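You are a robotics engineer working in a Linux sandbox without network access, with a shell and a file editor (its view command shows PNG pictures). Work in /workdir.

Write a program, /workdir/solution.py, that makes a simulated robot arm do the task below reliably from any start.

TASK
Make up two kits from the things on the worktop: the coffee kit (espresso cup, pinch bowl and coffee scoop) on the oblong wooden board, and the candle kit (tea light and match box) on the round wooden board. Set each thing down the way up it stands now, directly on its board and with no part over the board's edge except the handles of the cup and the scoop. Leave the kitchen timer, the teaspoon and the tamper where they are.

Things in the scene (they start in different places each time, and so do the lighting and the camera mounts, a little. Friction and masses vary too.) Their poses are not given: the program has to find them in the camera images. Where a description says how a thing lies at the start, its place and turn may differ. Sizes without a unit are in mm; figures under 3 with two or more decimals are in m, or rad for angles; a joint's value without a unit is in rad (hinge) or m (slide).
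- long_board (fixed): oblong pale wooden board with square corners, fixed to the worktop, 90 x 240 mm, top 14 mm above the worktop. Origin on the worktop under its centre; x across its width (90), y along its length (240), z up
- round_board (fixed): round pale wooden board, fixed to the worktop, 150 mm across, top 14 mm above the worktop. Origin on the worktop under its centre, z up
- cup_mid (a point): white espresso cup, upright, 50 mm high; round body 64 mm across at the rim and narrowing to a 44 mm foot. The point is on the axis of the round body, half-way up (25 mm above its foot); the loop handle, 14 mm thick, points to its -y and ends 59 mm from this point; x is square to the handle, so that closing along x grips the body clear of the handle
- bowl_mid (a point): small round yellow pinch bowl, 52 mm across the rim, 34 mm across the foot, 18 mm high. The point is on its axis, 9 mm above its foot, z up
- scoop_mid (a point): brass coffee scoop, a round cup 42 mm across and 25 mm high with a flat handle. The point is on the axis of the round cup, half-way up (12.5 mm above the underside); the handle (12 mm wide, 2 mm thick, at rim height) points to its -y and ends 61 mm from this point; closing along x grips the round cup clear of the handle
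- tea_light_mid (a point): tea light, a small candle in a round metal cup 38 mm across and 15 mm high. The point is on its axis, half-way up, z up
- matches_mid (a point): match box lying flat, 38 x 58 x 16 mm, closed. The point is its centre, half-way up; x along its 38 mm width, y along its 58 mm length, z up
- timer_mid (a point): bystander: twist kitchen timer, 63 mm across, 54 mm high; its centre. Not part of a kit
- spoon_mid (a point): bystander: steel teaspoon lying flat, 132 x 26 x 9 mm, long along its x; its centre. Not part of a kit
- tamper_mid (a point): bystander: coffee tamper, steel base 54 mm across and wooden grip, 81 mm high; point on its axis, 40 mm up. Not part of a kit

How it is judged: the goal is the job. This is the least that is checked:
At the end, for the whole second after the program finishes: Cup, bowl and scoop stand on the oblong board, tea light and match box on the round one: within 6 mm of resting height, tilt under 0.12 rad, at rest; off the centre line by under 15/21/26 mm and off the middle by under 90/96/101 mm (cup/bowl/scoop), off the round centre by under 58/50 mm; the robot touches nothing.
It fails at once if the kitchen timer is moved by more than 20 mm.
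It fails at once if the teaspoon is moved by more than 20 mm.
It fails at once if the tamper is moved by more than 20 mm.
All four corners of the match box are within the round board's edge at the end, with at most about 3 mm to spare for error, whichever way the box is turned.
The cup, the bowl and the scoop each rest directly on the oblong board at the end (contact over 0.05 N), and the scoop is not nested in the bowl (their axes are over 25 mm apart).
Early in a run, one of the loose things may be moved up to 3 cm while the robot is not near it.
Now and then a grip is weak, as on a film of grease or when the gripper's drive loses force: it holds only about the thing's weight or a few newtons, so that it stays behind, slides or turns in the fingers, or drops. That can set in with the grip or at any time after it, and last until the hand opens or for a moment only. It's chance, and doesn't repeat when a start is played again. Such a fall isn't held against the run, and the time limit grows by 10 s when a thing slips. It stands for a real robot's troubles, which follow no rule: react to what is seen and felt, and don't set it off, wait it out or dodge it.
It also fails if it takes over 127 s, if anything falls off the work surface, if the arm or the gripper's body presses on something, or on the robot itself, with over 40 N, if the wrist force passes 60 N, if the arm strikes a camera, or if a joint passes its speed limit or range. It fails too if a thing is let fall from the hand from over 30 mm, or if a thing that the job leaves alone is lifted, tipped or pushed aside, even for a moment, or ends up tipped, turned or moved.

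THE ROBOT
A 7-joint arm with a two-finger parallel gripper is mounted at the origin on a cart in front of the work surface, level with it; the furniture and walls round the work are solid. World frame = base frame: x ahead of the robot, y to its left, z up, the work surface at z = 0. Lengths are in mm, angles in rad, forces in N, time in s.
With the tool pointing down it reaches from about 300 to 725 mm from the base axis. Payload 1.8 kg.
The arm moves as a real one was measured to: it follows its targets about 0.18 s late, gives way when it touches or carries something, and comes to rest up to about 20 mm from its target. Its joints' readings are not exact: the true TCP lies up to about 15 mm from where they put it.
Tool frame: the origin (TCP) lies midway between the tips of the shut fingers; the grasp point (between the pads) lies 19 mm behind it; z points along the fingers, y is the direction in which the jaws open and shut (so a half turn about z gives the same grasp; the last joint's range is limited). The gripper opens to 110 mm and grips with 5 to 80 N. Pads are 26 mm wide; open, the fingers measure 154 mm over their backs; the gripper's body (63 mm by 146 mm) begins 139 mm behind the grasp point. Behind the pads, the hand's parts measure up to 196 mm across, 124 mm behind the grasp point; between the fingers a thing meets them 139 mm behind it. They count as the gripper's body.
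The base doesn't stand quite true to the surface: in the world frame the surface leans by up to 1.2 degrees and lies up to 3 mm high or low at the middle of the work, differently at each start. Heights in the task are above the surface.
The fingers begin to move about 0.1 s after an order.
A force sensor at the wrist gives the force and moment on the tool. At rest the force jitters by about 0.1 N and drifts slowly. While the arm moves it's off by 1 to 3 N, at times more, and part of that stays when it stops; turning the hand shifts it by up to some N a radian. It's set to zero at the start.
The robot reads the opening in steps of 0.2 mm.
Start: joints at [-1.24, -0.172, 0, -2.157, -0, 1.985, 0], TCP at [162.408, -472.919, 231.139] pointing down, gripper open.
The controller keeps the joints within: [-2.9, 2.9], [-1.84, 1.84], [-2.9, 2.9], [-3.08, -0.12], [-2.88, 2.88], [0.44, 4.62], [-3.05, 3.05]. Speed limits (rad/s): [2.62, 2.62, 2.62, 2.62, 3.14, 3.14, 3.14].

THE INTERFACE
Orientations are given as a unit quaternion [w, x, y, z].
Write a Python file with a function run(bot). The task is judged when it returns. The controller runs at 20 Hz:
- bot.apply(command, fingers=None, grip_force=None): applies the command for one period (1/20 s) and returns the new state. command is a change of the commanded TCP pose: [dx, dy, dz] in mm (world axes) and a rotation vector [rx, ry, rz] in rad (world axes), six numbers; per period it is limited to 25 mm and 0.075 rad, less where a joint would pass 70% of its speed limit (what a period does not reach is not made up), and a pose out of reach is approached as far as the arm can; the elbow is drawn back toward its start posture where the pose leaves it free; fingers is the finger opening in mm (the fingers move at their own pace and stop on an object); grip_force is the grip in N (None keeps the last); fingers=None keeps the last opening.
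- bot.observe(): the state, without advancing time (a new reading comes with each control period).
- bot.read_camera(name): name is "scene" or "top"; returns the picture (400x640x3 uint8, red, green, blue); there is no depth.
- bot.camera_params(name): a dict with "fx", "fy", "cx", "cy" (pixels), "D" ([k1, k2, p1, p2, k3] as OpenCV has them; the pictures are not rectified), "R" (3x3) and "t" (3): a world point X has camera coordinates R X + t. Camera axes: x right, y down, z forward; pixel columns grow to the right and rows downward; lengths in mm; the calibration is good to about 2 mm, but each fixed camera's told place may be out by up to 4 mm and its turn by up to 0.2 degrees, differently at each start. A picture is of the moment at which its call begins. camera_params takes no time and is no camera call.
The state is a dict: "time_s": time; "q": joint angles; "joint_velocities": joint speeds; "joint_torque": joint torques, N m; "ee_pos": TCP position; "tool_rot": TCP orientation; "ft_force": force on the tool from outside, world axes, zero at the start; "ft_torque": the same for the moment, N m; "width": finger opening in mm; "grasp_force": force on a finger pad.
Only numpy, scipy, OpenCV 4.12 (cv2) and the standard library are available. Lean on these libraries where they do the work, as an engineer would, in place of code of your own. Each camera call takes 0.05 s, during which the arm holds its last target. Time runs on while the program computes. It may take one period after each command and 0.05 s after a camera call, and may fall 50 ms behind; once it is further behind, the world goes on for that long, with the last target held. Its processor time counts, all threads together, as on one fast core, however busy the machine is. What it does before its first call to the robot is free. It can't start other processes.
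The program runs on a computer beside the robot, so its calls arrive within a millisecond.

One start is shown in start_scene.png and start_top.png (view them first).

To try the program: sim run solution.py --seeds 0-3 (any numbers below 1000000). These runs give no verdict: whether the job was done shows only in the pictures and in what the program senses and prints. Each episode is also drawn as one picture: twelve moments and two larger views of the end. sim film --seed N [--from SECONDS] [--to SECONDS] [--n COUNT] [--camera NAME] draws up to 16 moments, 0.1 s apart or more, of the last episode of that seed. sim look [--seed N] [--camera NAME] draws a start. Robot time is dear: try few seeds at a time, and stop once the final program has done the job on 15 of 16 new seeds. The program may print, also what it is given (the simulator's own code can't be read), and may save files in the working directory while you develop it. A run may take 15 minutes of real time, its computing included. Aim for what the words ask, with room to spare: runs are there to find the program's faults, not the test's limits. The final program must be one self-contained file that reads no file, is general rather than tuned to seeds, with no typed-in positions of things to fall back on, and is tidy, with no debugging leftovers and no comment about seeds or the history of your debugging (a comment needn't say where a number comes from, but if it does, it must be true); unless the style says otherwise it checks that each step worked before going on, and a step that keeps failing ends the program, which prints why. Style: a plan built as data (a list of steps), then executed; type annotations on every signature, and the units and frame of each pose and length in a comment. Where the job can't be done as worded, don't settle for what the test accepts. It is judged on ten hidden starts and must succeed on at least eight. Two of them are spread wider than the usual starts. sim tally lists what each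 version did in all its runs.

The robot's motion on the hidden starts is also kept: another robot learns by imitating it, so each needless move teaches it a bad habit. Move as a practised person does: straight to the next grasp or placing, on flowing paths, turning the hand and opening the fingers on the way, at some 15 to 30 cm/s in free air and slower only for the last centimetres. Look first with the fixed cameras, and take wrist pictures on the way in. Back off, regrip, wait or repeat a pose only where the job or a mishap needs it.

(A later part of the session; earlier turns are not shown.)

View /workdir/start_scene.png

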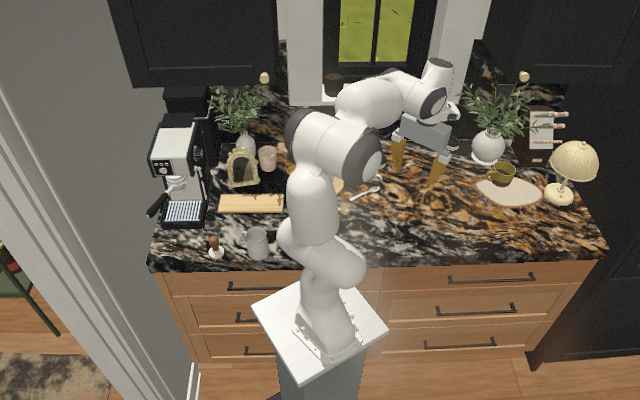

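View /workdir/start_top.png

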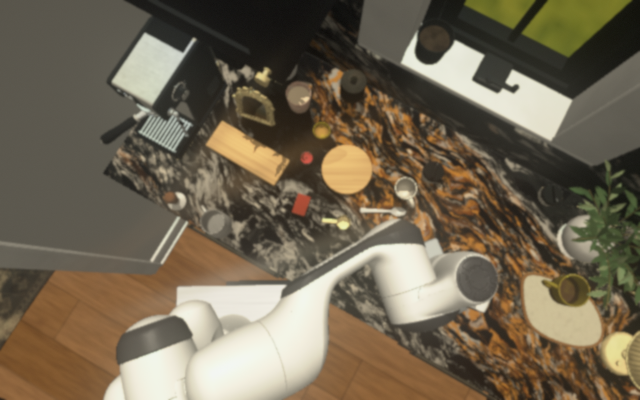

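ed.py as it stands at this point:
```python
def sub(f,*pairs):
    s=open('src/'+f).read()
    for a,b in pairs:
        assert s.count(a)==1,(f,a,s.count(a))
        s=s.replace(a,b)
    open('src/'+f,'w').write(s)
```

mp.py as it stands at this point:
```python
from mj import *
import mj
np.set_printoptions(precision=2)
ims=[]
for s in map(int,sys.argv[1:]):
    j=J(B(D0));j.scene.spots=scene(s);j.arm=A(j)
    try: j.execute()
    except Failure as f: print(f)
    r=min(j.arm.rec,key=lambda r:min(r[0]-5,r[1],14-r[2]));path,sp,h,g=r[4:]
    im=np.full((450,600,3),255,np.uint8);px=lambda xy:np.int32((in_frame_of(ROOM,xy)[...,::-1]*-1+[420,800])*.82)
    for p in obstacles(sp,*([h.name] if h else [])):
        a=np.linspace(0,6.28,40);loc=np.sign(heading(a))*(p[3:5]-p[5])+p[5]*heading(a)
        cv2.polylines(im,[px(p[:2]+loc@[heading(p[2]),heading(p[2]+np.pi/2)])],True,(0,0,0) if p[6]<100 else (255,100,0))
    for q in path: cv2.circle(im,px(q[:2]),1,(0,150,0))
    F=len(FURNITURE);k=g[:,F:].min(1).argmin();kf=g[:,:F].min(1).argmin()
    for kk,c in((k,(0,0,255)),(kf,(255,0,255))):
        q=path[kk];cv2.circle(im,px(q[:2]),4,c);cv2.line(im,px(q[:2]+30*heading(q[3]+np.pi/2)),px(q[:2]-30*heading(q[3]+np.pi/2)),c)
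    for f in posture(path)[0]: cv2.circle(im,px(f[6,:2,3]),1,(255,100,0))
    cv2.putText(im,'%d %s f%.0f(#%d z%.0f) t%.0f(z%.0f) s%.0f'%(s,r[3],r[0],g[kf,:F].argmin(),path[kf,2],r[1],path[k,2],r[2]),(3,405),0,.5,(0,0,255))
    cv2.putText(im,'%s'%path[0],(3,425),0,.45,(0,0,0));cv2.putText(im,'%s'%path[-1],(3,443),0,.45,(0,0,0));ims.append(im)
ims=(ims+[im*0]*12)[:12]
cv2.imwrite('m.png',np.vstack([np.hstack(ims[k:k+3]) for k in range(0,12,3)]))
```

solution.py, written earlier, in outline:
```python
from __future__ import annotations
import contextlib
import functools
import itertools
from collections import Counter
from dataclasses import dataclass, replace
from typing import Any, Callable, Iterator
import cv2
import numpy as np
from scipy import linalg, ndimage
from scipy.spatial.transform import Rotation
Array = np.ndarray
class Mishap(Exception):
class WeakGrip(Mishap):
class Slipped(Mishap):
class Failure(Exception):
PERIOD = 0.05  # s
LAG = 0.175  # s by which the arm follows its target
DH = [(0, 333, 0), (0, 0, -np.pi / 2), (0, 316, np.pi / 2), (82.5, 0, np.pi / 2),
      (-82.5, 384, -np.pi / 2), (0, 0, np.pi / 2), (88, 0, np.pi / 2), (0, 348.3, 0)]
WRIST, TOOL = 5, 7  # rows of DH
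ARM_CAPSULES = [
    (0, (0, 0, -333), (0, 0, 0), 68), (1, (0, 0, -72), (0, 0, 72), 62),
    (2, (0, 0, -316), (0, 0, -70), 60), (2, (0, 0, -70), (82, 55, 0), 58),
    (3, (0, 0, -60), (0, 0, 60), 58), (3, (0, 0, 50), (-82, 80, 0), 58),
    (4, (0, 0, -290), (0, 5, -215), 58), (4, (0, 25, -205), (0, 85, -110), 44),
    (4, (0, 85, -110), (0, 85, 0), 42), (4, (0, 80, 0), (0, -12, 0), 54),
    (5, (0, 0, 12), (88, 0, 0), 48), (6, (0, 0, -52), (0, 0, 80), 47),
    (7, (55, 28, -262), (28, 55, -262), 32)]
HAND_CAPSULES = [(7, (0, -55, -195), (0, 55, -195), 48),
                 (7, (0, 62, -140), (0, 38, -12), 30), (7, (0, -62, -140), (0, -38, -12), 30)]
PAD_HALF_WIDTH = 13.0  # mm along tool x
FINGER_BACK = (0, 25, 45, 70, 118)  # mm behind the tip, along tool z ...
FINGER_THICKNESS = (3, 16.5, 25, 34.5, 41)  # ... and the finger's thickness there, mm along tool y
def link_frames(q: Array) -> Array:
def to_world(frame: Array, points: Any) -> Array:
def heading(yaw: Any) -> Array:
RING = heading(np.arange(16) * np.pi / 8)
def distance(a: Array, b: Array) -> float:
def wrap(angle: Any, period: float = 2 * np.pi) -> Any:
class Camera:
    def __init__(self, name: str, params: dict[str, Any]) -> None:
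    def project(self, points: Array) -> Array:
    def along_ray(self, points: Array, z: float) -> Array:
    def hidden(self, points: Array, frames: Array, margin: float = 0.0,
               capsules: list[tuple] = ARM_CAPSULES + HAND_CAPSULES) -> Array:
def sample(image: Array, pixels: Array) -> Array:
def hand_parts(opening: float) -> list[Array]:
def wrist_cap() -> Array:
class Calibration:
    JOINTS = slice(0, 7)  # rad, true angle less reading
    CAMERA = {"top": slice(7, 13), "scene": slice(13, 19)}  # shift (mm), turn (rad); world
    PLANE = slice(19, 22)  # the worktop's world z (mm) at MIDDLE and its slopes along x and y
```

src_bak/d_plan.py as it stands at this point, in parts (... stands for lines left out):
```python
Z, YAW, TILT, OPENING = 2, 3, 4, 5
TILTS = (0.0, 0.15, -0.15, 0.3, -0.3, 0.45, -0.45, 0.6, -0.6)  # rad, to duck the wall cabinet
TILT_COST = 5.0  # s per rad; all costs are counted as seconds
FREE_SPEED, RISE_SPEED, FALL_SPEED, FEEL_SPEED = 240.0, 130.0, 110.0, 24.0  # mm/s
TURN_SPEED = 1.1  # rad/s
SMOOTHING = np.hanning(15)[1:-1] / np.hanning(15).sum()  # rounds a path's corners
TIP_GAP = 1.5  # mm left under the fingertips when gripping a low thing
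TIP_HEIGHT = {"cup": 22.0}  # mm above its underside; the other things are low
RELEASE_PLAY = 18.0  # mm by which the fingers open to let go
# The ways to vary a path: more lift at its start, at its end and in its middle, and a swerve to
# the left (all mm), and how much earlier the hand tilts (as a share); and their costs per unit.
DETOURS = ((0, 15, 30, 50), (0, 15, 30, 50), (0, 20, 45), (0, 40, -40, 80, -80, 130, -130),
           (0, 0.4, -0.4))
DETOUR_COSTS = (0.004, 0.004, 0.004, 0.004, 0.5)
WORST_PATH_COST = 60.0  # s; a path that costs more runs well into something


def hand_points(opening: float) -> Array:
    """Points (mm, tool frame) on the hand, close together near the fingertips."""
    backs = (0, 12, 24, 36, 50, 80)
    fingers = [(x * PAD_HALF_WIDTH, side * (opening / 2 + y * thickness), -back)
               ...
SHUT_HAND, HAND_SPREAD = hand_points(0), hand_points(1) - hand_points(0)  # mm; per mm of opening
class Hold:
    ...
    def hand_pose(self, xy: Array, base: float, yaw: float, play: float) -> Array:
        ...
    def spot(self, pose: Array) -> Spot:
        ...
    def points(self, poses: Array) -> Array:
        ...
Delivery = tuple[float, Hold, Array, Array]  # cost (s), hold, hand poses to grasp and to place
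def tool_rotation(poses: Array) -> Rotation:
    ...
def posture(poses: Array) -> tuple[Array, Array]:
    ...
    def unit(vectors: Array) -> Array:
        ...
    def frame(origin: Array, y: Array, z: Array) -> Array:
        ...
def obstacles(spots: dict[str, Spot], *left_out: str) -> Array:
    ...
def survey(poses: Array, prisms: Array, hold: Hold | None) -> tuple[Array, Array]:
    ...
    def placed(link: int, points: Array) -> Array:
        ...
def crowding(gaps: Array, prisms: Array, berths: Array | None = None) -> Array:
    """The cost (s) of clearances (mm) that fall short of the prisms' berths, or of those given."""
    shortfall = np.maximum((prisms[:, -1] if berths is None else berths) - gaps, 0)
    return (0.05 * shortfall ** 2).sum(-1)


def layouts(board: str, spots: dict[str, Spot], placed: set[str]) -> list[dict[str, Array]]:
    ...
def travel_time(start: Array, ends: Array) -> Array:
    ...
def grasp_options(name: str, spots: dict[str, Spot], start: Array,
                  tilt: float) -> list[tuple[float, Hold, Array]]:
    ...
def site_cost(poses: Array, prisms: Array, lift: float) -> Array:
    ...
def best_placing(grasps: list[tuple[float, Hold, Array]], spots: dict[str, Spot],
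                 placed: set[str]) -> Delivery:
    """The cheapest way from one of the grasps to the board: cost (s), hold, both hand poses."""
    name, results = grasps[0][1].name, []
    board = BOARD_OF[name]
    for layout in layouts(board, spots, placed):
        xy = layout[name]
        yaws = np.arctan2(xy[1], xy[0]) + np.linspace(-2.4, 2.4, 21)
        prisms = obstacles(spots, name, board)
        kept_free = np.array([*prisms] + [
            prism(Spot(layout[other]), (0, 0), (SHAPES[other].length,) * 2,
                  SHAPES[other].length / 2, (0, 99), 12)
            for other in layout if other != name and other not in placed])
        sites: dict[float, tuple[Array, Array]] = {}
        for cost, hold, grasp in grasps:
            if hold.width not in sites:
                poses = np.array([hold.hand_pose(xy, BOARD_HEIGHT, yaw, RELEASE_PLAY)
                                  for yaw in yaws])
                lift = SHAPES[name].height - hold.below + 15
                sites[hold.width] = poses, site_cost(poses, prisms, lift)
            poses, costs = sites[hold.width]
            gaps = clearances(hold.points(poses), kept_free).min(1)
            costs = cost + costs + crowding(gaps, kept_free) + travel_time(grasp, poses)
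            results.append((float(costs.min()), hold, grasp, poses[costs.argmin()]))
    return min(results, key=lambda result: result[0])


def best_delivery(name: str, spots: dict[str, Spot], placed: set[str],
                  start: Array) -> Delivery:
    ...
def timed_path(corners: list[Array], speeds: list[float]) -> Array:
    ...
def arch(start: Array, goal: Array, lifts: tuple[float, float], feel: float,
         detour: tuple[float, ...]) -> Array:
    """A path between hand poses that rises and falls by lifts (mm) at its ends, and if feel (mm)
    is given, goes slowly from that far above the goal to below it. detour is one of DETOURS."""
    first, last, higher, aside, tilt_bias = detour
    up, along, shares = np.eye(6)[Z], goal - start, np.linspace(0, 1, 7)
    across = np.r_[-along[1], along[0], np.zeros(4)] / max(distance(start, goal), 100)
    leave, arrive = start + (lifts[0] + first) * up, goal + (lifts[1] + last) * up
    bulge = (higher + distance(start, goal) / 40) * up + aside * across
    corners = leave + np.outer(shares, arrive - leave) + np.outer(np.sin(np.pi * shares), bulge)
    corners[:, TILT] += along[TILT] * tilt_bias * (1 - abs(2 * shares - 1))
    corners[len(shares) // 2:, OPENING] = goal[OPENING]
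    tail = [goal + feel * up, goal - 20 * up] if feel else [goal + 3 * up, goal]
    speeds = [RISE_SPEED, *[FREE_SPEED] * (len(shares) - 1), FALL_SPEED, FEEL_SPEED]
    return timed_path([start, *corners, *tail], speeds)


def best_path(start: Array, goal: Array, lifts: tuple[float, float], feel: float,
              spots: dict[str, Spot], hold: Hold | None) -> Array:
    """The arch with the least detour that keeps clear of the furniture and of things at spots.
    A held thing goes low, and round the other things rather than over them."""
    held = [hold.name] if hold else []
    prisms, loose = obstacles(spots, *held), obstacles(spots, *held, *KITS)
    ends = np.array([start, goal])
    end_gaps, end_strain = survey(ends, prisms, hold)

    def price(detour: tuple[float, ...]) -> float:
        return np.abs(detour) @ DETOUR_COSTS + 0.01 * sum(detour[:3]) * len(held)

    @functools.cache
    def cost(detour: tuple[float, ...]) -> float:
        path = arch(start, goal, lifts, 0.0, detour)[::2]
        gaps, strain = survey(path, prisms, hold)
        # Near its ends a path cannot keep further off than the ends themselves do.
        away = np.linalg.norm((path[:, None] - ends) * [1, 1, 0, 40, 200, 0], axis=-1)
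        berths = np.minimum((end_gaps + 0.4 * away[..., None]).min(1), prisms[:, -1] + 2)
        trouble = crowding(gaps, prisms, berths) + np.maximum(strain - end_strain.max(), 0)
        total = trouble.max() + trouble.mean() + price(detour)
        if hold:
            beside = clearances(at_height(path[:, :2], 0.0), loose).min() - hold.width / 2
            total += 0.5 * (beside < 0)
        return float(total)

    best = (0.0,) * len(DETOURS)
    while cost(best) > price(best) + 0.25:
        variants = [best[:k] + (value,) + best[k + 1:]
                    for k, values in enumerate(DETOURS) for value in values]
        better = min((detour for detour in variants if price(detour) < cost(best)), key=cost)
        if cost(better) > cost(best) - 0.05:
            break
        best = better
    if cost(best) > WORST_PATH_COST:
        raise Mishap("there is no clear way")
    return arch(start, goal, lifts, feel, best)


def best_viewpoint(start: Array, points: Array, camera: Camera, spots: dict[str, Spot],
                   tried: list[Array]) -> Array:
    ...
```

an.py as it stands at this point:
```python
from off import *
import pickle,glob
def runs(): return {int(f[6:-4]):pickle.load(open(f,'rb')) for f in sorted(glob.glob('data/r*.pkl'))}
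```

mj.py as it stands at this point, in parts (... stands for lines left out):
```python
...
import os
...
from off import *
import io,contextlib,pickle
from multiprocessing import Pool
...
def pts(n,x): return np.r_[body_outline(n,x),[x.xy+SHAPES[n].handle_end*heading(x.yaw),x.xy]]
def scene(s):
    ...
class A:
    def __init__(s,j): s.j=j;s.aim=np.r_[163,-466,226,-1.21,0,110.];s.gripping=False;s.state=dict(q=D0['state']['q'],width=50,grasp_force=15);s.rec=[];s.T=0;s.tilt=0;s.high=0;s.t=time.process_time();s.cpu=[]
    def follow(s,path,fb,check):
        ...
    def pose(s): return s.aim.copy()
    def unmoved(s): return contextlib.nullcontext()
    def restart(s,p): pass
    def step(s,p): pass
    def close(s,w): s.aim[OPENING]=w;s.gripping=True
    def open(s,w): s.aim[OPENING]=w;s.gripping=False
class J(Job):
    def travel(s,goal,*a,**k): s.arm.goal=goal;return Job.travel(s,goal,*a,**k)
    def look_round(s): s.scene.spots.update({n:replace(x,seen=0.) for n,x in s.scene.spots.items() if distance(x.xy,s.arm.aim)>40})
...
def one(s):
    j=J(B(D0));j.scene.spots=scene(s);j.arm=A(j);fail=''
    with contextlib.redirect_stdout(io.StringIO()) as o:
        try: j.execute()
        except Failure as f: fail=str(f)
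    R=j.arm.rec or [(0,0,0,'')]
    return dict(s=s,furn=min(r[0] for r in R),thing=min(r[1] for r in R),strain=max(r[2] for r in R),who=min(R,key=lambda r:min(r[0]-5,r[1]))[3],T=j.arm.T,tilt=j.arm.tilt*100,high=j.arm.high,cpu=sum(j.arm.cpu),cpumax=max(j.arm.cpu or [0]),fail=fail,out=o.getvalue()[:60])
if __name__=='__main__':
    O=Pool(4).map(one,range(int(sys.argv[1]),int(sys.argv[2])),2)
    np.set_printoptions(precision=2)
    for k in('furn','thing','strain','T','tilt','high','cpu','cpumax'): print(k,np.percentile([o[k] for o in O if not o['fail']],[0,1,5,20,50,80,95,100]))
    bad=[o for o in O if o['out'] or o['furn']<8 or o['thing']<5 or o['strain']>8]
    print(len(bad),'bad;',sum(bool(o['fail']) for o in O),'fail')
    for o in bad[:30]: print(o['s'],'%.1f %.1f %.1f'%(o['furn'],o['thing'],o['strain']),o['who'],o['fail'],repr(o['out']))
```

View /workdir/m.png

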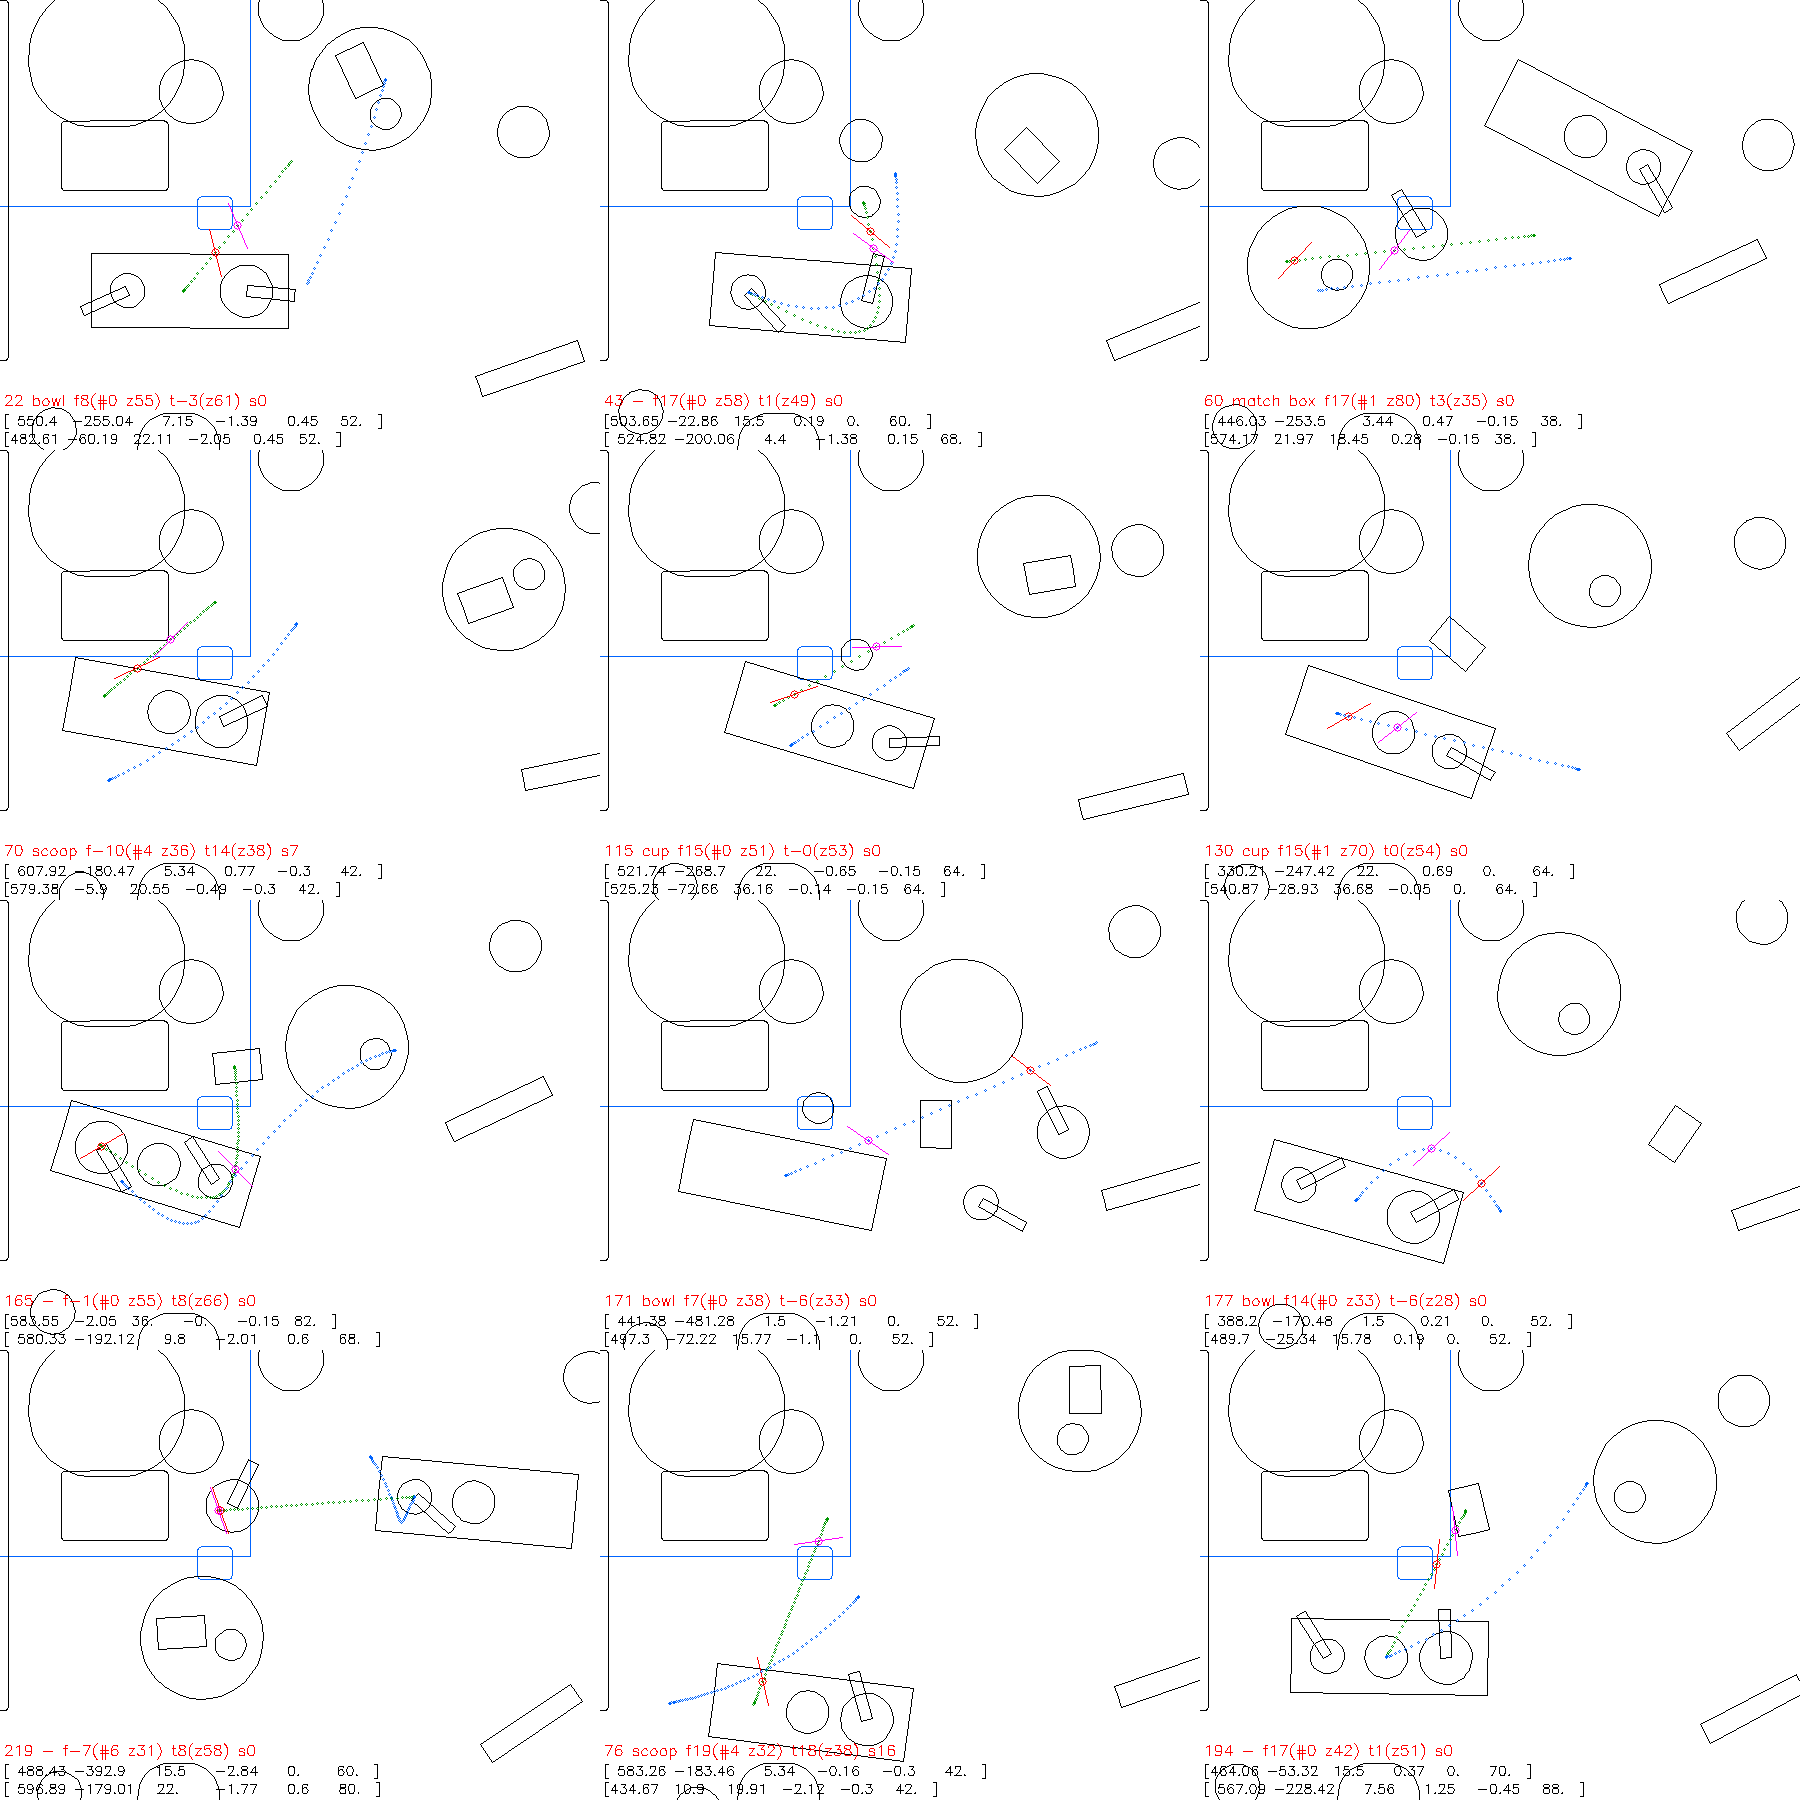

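```bash
cd /workdir && python3 - <<'E'
from ed import sub
sub('d_plan.py',
('''# The ways to vary a path: more lift at its start, at its end and in its middle, and a swerve to
# the left (all mm), and how much earlier the hand tilts (as a share); and their costs per unit.
DETOURS = ((0, 15, 30, 50), (0, 15, 30, 50), (0, 20, 45), (0, 40, -40, 80, -80, 130, -130),
           (0, 0.4, -0.4))
DETOUR_COSTS = (0.004, 0.004, 0.004, 0.004, 0.5)
''','''# The ways to vary a path: more lift at its start, at its end and in its middle, a swerve to the
# left and an S-bend (all mm), and how much earlier the hand turns and tilts (as shares).
DETOURS = ((0, 15, 30, 50), (0, 15, 30, 50), (0, 20, 45), (0, 20, -20, 45, -45, 80, -80, 130, -130),
           (0, 25, -25), (0, 0.3, -0.3), (0, 0.4, -0.4))
DETOUR_COSTS = (0.004, 0.004, 0.004, 0.004, 0.02, 1.5, 0.5)  # s per unit of each
# Where the search for a detour begins: straight, and if need be high and to either side.
FIRST_DETOURS = [(lift, lift, 0, aside, 0, 0, 0) for lift, aside in
                 ((0, 0), (30, 45), (30, -45), (50, 130), (50, -130))]
'''),
('''    first, last, higher, aside, tilt_bias = detour
''','''    first, last, higher, aside, bend, *earlier = detour
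'''),
('''    corners[:, TILT] += along[TILT] * tilt_bias * (1 - abs(2 * shares - 1))
''','''    corners += np.outer(np.sin(2 * np.pi * shares), bend * across)
    corners[:, YAW:OPENING] += np.outer(1 - abs(2 * shares - 1), along[YAW:OPENING] * earlier)
'''),
('''    best = (0.0,) * len(DETOURS)
    while cost(best) > price(best) + 0.25:
        variants = [best[:k] + (value,) + best[k + 1:]
                    for k, values in enumerate(DETOURS) for value in values]
        better = min((detour for detour in variants if price(detour) < cost(best)), key=cost)
        if cost(better) > cost(best) - 0.05:
            break
        best = better
''','''    def improved(detour: tuple[float, ...]) -> tuple[float, ...]:
        variants = [detour[:k] + (value,) + detour[k + 1:]
                    for k, values in enumerate(DETOURS) for value in values]
        better = min((other for other in variants if price(other) < cost(detour) - 0.15),
                     key=cost, default=detour)
        return improved(better) if cost(better) < cost(detour) - 0.05 else detour

    best = FIRST_DETOURS[0]
    for detour in FIRST_DETOURS:
        best = min(best, improved(detour), key=cost)
        if cost(best) < price(best) + 1.5:
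            break
'''))
E
time python3 mj.py 0 300
```

```text
furn [-7.39  8.77 14.35 18.19 23.16 25.78 28.19 31.18]
thing [1.93 3.43 5.92 7.13 7.98 8.51 8.92 8.99]
strain [ 0.    0.    0.    0.    0.    0.01  3.67 16.49]
T [21.35 22.3  22.99 24.2  25.55 26.95 28.26 32.3 ]
tilt [ 0.  0.  3.  3.  6. 12. 15. 24.]
high [ 33.36  34.46  43.96  47.77  60.55  77.79  87.66 127.01]
cpu [0.83 0.96 1.13 1.43 1.95 2.62 3.88 6.96]
cpumax [0.34 0.36 0.46 0.61 0.94 1.47 2.3  5.25]
16 bad; 0 fail
31 22.9 2.9 0.3 -  ''
43 23.9 3.4 0.0 -  ''
70 6.8 6.7 4.4 -  ''
76 15.1 7.0 16.5 -  ''
111 13.5 8.3 12.6 -  ''
119 16.6 6.5 11.7 -  ''
169 18.4 1.9 0.0 -  ''
211 16.3 7.6 11.6 -  ''
219 -7.4 7.7 0.0 -  ''
224 23.9 3.9 0.0 -  ''
243 19.6 4.4 0.0 -  ''
244 9.8 4.8 11.2 tea light  ''
257 -3.8 6.2 6.6 -  ''
268 21.7 2.7 0.0 bowl  ''
276 25.1 8.9 9.1 -  ''
292 19.6 3.9 0.0 bowl  ''

real	2m48.382s
user	11m3.149s
sys	0m2.283s
```

```bash
cd /workdir && python3 mp.py 31 43 169 224 243 268 292 257 111 119 211 70
```

View /workdir/m.png

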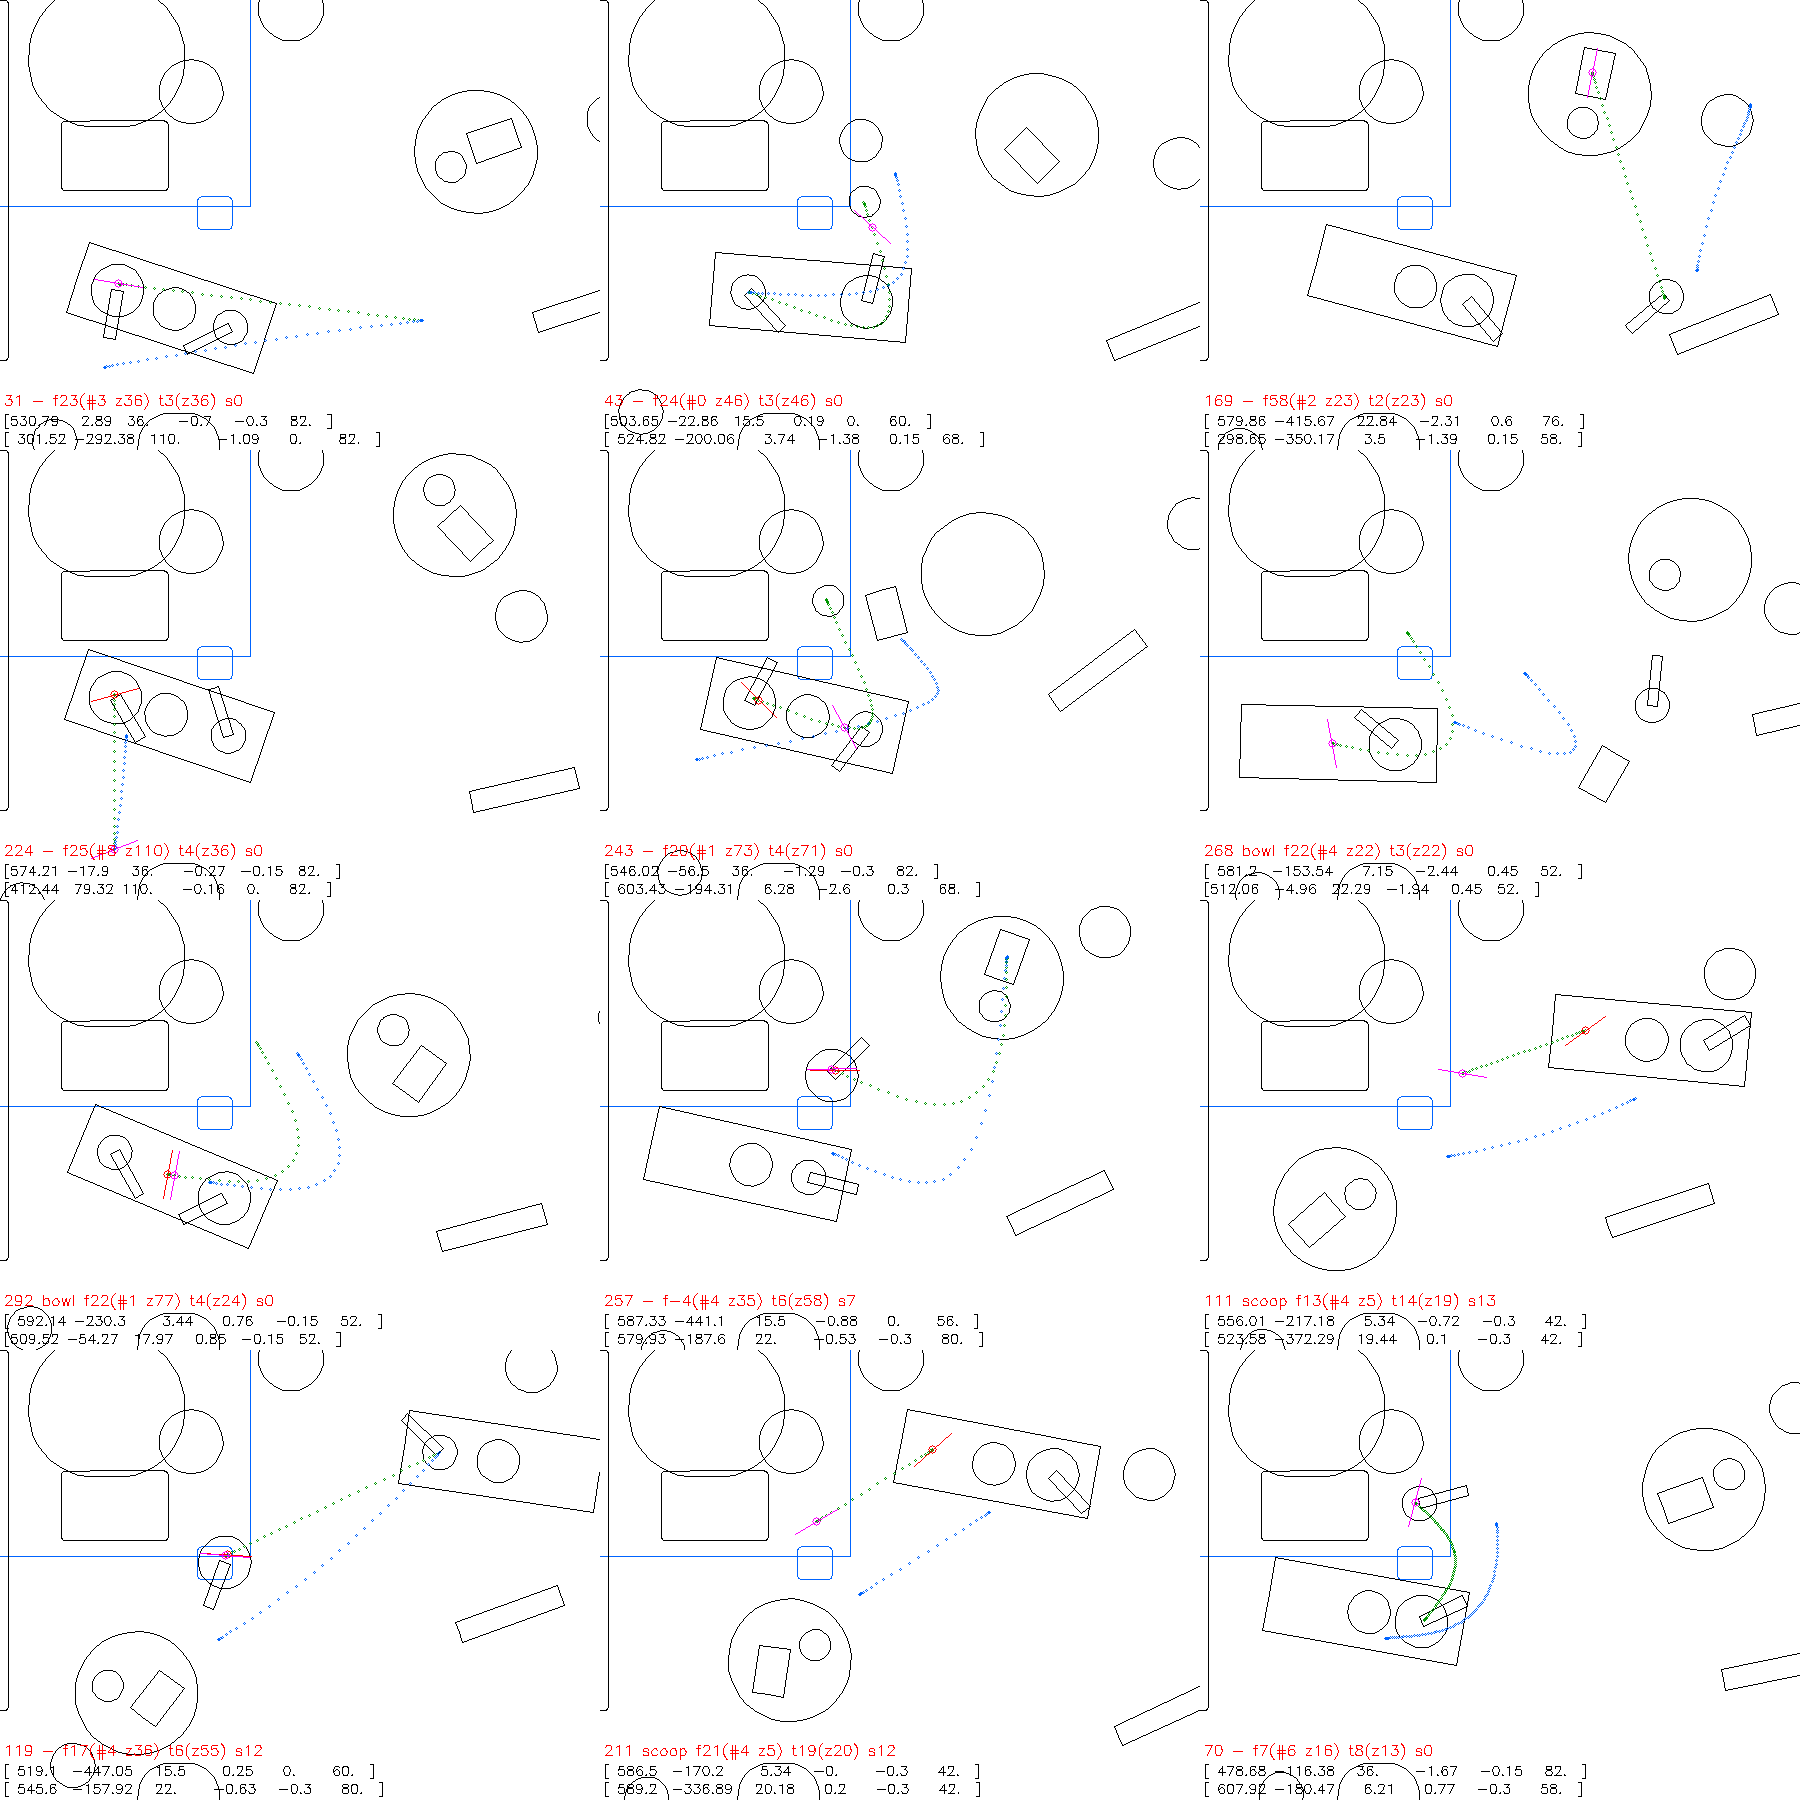

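```bash
cd /workdir && python3 - <<'E'
from ed import sub
sub('d_plan.py',
('''    """The cost (s) of clearances (mm) that fall short of the prisms' berths, or of those given."""
''','''    """The cost (s) of clearances (mm) that fall short of the prisms' berths, or of those given.
    It rises steeply as a berth is used up."""
'''),
('''    return (0.05 * shortfall ** 2).sum(-1)
''','''    return (0.05 * shortfall ** 2 + 25 * np.minimum(shortfall / prisms[:, -1], 1) ** 4).sum(-1)
'''),
('''WORST_PATH_COST = 60.0''','''WORST_PATH_COST = 90.0'''))
E
time python3 mj.py 0 600
```

```text
furn [-18.92   2.15  13.53  17.92  22.87  25.79  28.25  37.72]
thing [-12.23   4.58   6.6    7.53   8.12   8.58   8.94   8.98]
strain [ 0.    0.    0.    0.    0.    0.03  2.73 17.13]
T [21.35 22.3  23.   24.21 25.6  27.05 28.66 33.75]
tilt [ 0.  0.  3.  3.  6. 12. 15. 27.]
high [ 33.13  34.63  43.6   53.55  60.47  77.87  87.78 127.01]
cpu [0.79 1.1  1.32 1.66 2.11 2.8  3.9  6.71]
cpumax [0.34 0.43 0.53 0.71 0.99 1.46 2.32 5.02]
28 bad; 3 fail
70 6.3 6.1 0.0 -  ''
76 15.1 9.0 16.5 -  ''
83 39.8 7.7 0.0 - failed 4 times to carry the cup 'Could not carry the cup: there is no clear way.\nCould not ca'
90 21.1 8.1 8.7 -  ''
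104 15.4 1.9 1.2 -  ''
111 13.5 8.3 12.6 -  ''
119 16.6 6.5 11.7 -  ''
169 18.4 8.3 0.5 - failed 4 times to carry the match box 'Could not carry the match box: there is no clear way.\nCould '
211 16.3 7.6 11.6 -  ''
219 -7.4 7.7 0.0 -  ''
244 9.8 4.8 16.2 tea light  ''
257 -3.8 6.2 6.6 -  ''
276 22.5 8.4 9.1 -  ''
292 22.1 3.9 0.0 bowl  ''
311 14.0 8.2 14.9 -  ''
334 13.5 4.6 0.4 -  ''
336 -0.0 7.6 0.0 -  ''
366 11.1 8.0 12.2 -  ''
390 2.2 8.0 0.0 -  ''
397 10.6 1.9 0.0 -  ''
432 28.7 8.3 0.0 - failed 4 times to carry the cup 'Could not carry the cup: there is no clear way.\nCould not ca'
440 17.6 8.2 14.2 -  ''
455 -3.2 -12.2 0.0 bowl  ''
468 -18.9 7.8 17.1 cup  ''
495 17.6 7.6 14.0 -  ''
504 0.4 7.6 0.0 scoop  ''
542 7.7 2.8 0.0 tea light  ''
598 16.7 1.9 0.0 -  ''

real	6m1.949s
user	23m49.081s
sys	0m4.480s
```

```bash
cd /workdir && cat > mf.py <<'E'
from mj import *
import solution as S
np.set_printoptions(precision=2)
for s in map(int,sys.argv[1:]):
    j=J(B(D0));j.scene.spots=scene(s);j.arm=A(j)
    try:
        with contextlib.redirect_stdout(io.StringIO()): j.execute()
    except Failure as f:
        h=j.hold;sp=j.scene.spots;print(s,h,j.arm.aim,j.arm.goal,in_frame_of(ROOM,j.arm.aim[:2]),in_frame_of(ROOM,j.arm.goal[:2]))
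        S.WORST_PATH_COST=1e9;p=best_path(j.arm.aim,j.arm.goal,(24,17.5),0,sp,h);S.WORST_PATH_COST=90
        g,st=survey(p,obstacles(sp,h.name),h);print(g.min(0).round(),st[::3].round())
E
python3 mf.py 83 169 432; python3 mp.py 104 336 390 397 455 468 504 542 598
```

View /workdir/m.png

```text
83 Hold(name='cup', width=64, turn=np.float64(-0.2612244897959184), tilt=0.3, ahead=np.float64(8.042742489850244), below=np.float64(22.0)) [ 537.88 -174.46   22.     -2.6     0.3    64.  ] [480.95 -14.01  36.     0.7    0.3   64.  ] [551.04 126.91] [419.72 235.26]
[  4.  -1. 229.  29.  42. 105.  81. 145.  57.  12.   0. 232. 207.   7.   5.  83. 290. 215. 391.] [0. 0. 0. 0. 0. 0. 0. 0. 0. 0. 0. 0. 0. 0. 0. 0. 0. 0. 0. 0. 0. 0. 0. 0. 0. 0. 0. 0. 0. 0. 0. 0. 0. 0. 0. 0. 0. 0.]
169 Hold(name='match box', width=58, turn=4.71238898038469, tilt=-0.6, ahead=np.float64(-3.529905009436851), below=np.float64(8.84035215413546)) [ 586.89 -197.73    8.84    1.02   -0.6    58.  ] [ 577.43 -421.81   22.84   -1.59   -0.6    58.  ] [605.04 132.14] [712.14 -64.91]
[ -4.  21.  97. 223.  67.  64.  26.  23. 223.  85. 101.  74.  71.   0. 266. 281. 400.   7. 330. 105.] [ 0.  0.  0.  0.  0.  0.  0.  0.  0.  0.  0.  0.  0.  0.  1.  6. 13. 24. 39. 56. 75. 88. 87. 69. 87. 93. 82. 64. 47. 31. 19. 10.  3.  0.  0.  0.  0.  0.  0.  0.  0.  0.]
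432 Hold(name='cup', width=64, turn=np.float64(0.0), tilt=0.3, ahead=np.float64(8.04274248985017), below=np.float64(22.0)) [ 590.49 -225.03   22.     -2.73    0.3    64.  ] [529.57 -66.37  36.     1.57   0.3   64.  ] [622.17 110.58] [488.34 215.35]
[-18.  17. 169.  37.  -1.  21.  38.  79. 110.  -0.   0.  51.  30.   4.  15. 277. 152. 248. 416.] [0. 0. 0. 0. 0. 0. 0. 0. 0. 0. 0. 0. 0. 0. 0. 0. 0. 0. 0. 0. 0. 0. 0. 0. 0. 0. 0. 0. 0. 0. 0. 0. 0. 0. 0. 0. 0. 0. 0. 0. 0. 0. 0. 0. 0. 0.]
```

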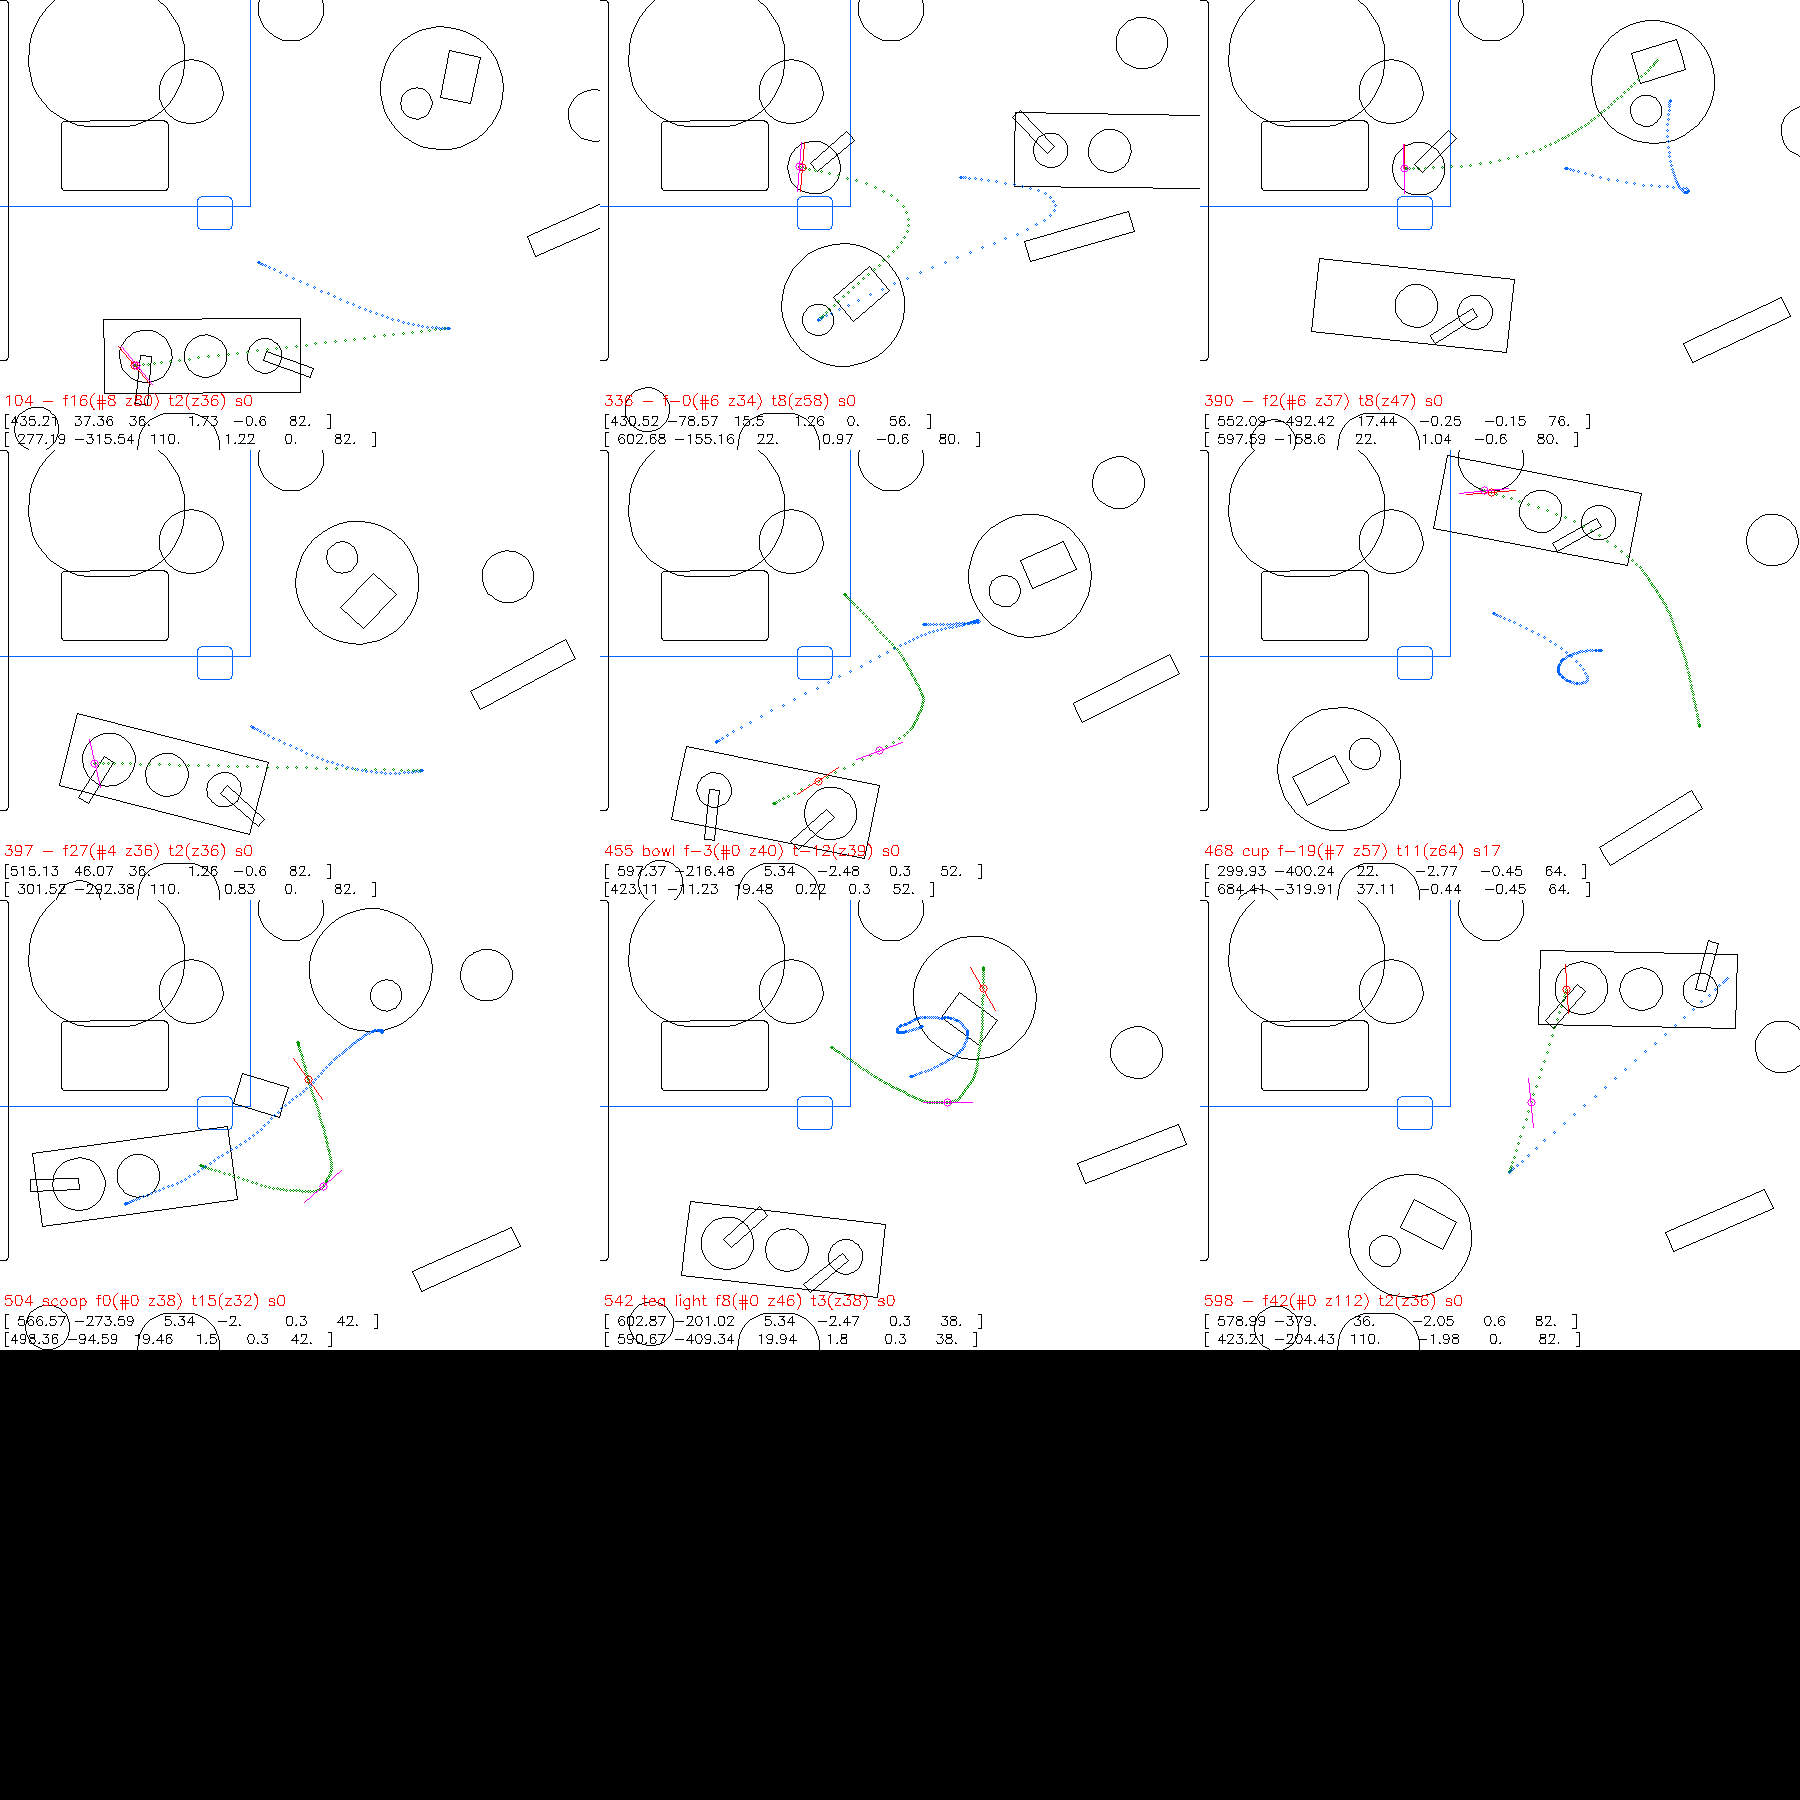

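```bash
cd /workdir && python3 - <<'E'
from ed import sub
sub('d_plan.py',
('''            costs = cost + costs + crowding(gaps, kept_free) + travel_time(grasp, poses)
''','''            # Turning a tilted hand far swings the wrist round, toward the wall cabinet.
            swing = 30 * abs(hold.tilt) * np.maximum(abs(yaws - grasp[YAW]) - 1.2, 0) ** 2  # s
            costs = cost + costs + swing + crowding(gaps, kept_free) + travel_time(grasp, poses)
'''))
E
time python3 mj.py 0 600; cat > mr.py <<'E'
# the same, on the recorded real layouts, jittered as by a nudge or a drop
import mj,glob
from mj import *
L=[]
for f in sorted(glob.glob('data/r*.pkl')):
    d=pickle.load(open(f,'rb'));sp={}
    for p in d['pics']:
        for n,s in p[3].items():
            if n not in sp and s['score']>0: sp[n]=replace(Spot(**s),seen=0.)
    for n in (*BYSTANDERS,*KITS):
        if n in d['spots']: sp[n]=Spot(**d['spots'][n])
    if len(sp)==10: L+=[(f,sp)]*(30 if f[6:9] in('300','304') else 4)
def scene(s):
    sp=dict(L[s][1]);r=np.random.default_rng(s)
    for _ in range(3):
        n=str(r.choice(list(BOARD_OF)));x=replace(sp[n],xy=sp[n].xy+r.uniform(0,30)*heading(r.uniform(0,7)),yaw=sp[n].yaw+r.uniform(-.3,.3))
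        if clearances(at_height(pts(n,x),1.),obstacles(sp,n)).min()>6: sp[n]=x
    return sp
mj.scene=scene
O=Pool(4).map(one,range(len(L)),2);np.set_printoptions(precision=2);print(len(O))
for k in('furn','thing','strain','T','cpumax'): print(k,np.percentile([o[k] for o in O if not o['fail']],[0,1,5,20,50,80,95,100]))
for o in O:
    if o['out'] or o['furn']<8 or o['thing']<5 or o['strain']>8: print(L[o['s']][0],o['s'],'%.1f %.1f %.1f'%(o['furn'],o['thing'],o['strain']),o['who'],o['fail'])
E
python3 mr.py
```

```text
furn [-19.58   8.24  13.76  17.77  22.87  25.77  28.19  37.72]
thing [1.91 4.8  6.61 7.48 8.11 8.56 8.93 8.98]
strain [ 0.    0.    0.    0.    0.    0.05  3.21 17.  ]
T [21.35 22.3  23.   24.2  25.55 26.85 28.2  33.15]
tilt [ 0.  0.  3.  3.  6. 12. 15. 27.]
high [ 33.13  34.63  43.62  52.4   60.38  77.66  87.39 115.12]
cpu [0.65 0.75 0.88 1.04 1.32 1.72 2.39 3.99]
cpumax [0.28 0.3  0.35 0.45 0.62 0.93 1.4  2.74]
23 bad; 0 fail
70 6.8 7.1 4.4 -  ''
76 15.1 5.1 16.5 -  ''
104 15.4 1.9 1.2 -  ''
111 13.5 8.3 12.6 -  ''
119 16.6 6.5 11.7 -  ''
211 16.3 7.6 11.6 -  ''
219 -7.4 7.7 0.0 -  ''
244 9.8 4.8 16.2 tea light  ''
257 -3.8 6.2 6.6 -  ''
268 22.1 2.7 0.0 -  ''
276 22.5 8.4 9.1 -  ''
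292 22.1 3.9 0.0 bowl  ''
311 14.0 8.2 14.9 -  ''
334 13.5 4.6 0.4 -  ''
336 -0.0 7.6 0.0 -  ''
366 11.1 8.0 12.2 -  ''
390 2.2 8.0 0.0 -  ''
397 10.6 1.9 0.0 -  ''
421 14.3 4.8 0.0 -  ''
440 17.6 8.2 14.2 -  ''
468 -19.6 7.8 17.0 cup  ''
495 17.6 7.6 14.0 -  ''
598 16.7 1.9 0.0 -  ''
196
furn [ 7.01 14.83 17.53 21.04 24.28 27.13 29.94 33.77]
thing [-1.42  0.83  2.34  7.53  8.13  8.69  8.96  8.97]
strain [0.   0.   0.   0.   0.   0.02 0.53 7.25]
T [21.25 22.14 23.09 24.6  26.   27.25 28.51 30.75]
cpumax [0.31 0.32 0.36 0.44 0.61 0.98 1.38 2.58]
data/r1.pkl 5 22.8 1.0 0.0 cup 
data/r1.pkl 7 17.3 -0.1 0.0 cup 
data/r100.pkl 14 27.2 4.9 0.0 scoop 
data/r103.pkl 24 21.0 4.5 0.0 scoop 
data/r103.pkl 25 20.0 1.4 0.0 bowl 
data/r103.pkl 26 24.3 1.4 0.0 bowl 
data/r103.pkl 27 20.0 1.4 0.0 bowl 
data/r110.pkl 54 7.0 8.9 0.0 match box 
data/r14.pkl 60 24.0 4.2 0.0 cup 
data/r14.pkl 61 24.4 0.9 0.0 cup 
data/r15.pkl 64 25.6 4.1 0.0 cup 
data/r15.pkl 65 28.5 2.1 0.0 cup 
data/r200.pkl 82 24.5 4.7 0.0 scoop 
data/r200.pkl 83 26.4 4.7 0.0 scoop 
data/r204.pkl 96 27.0 -1.4 0.0 tea light 
data/r205.pkl 100 29.7 2.3 0.0 match box 
data/r205.pkl 101 29.7 2.3 0.0 match box 
data/r3.pkl 120 24.8 1.7 0.0 scoop 

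real	3m40.787s
user	14m33.263s
sys	0m3.036s
```

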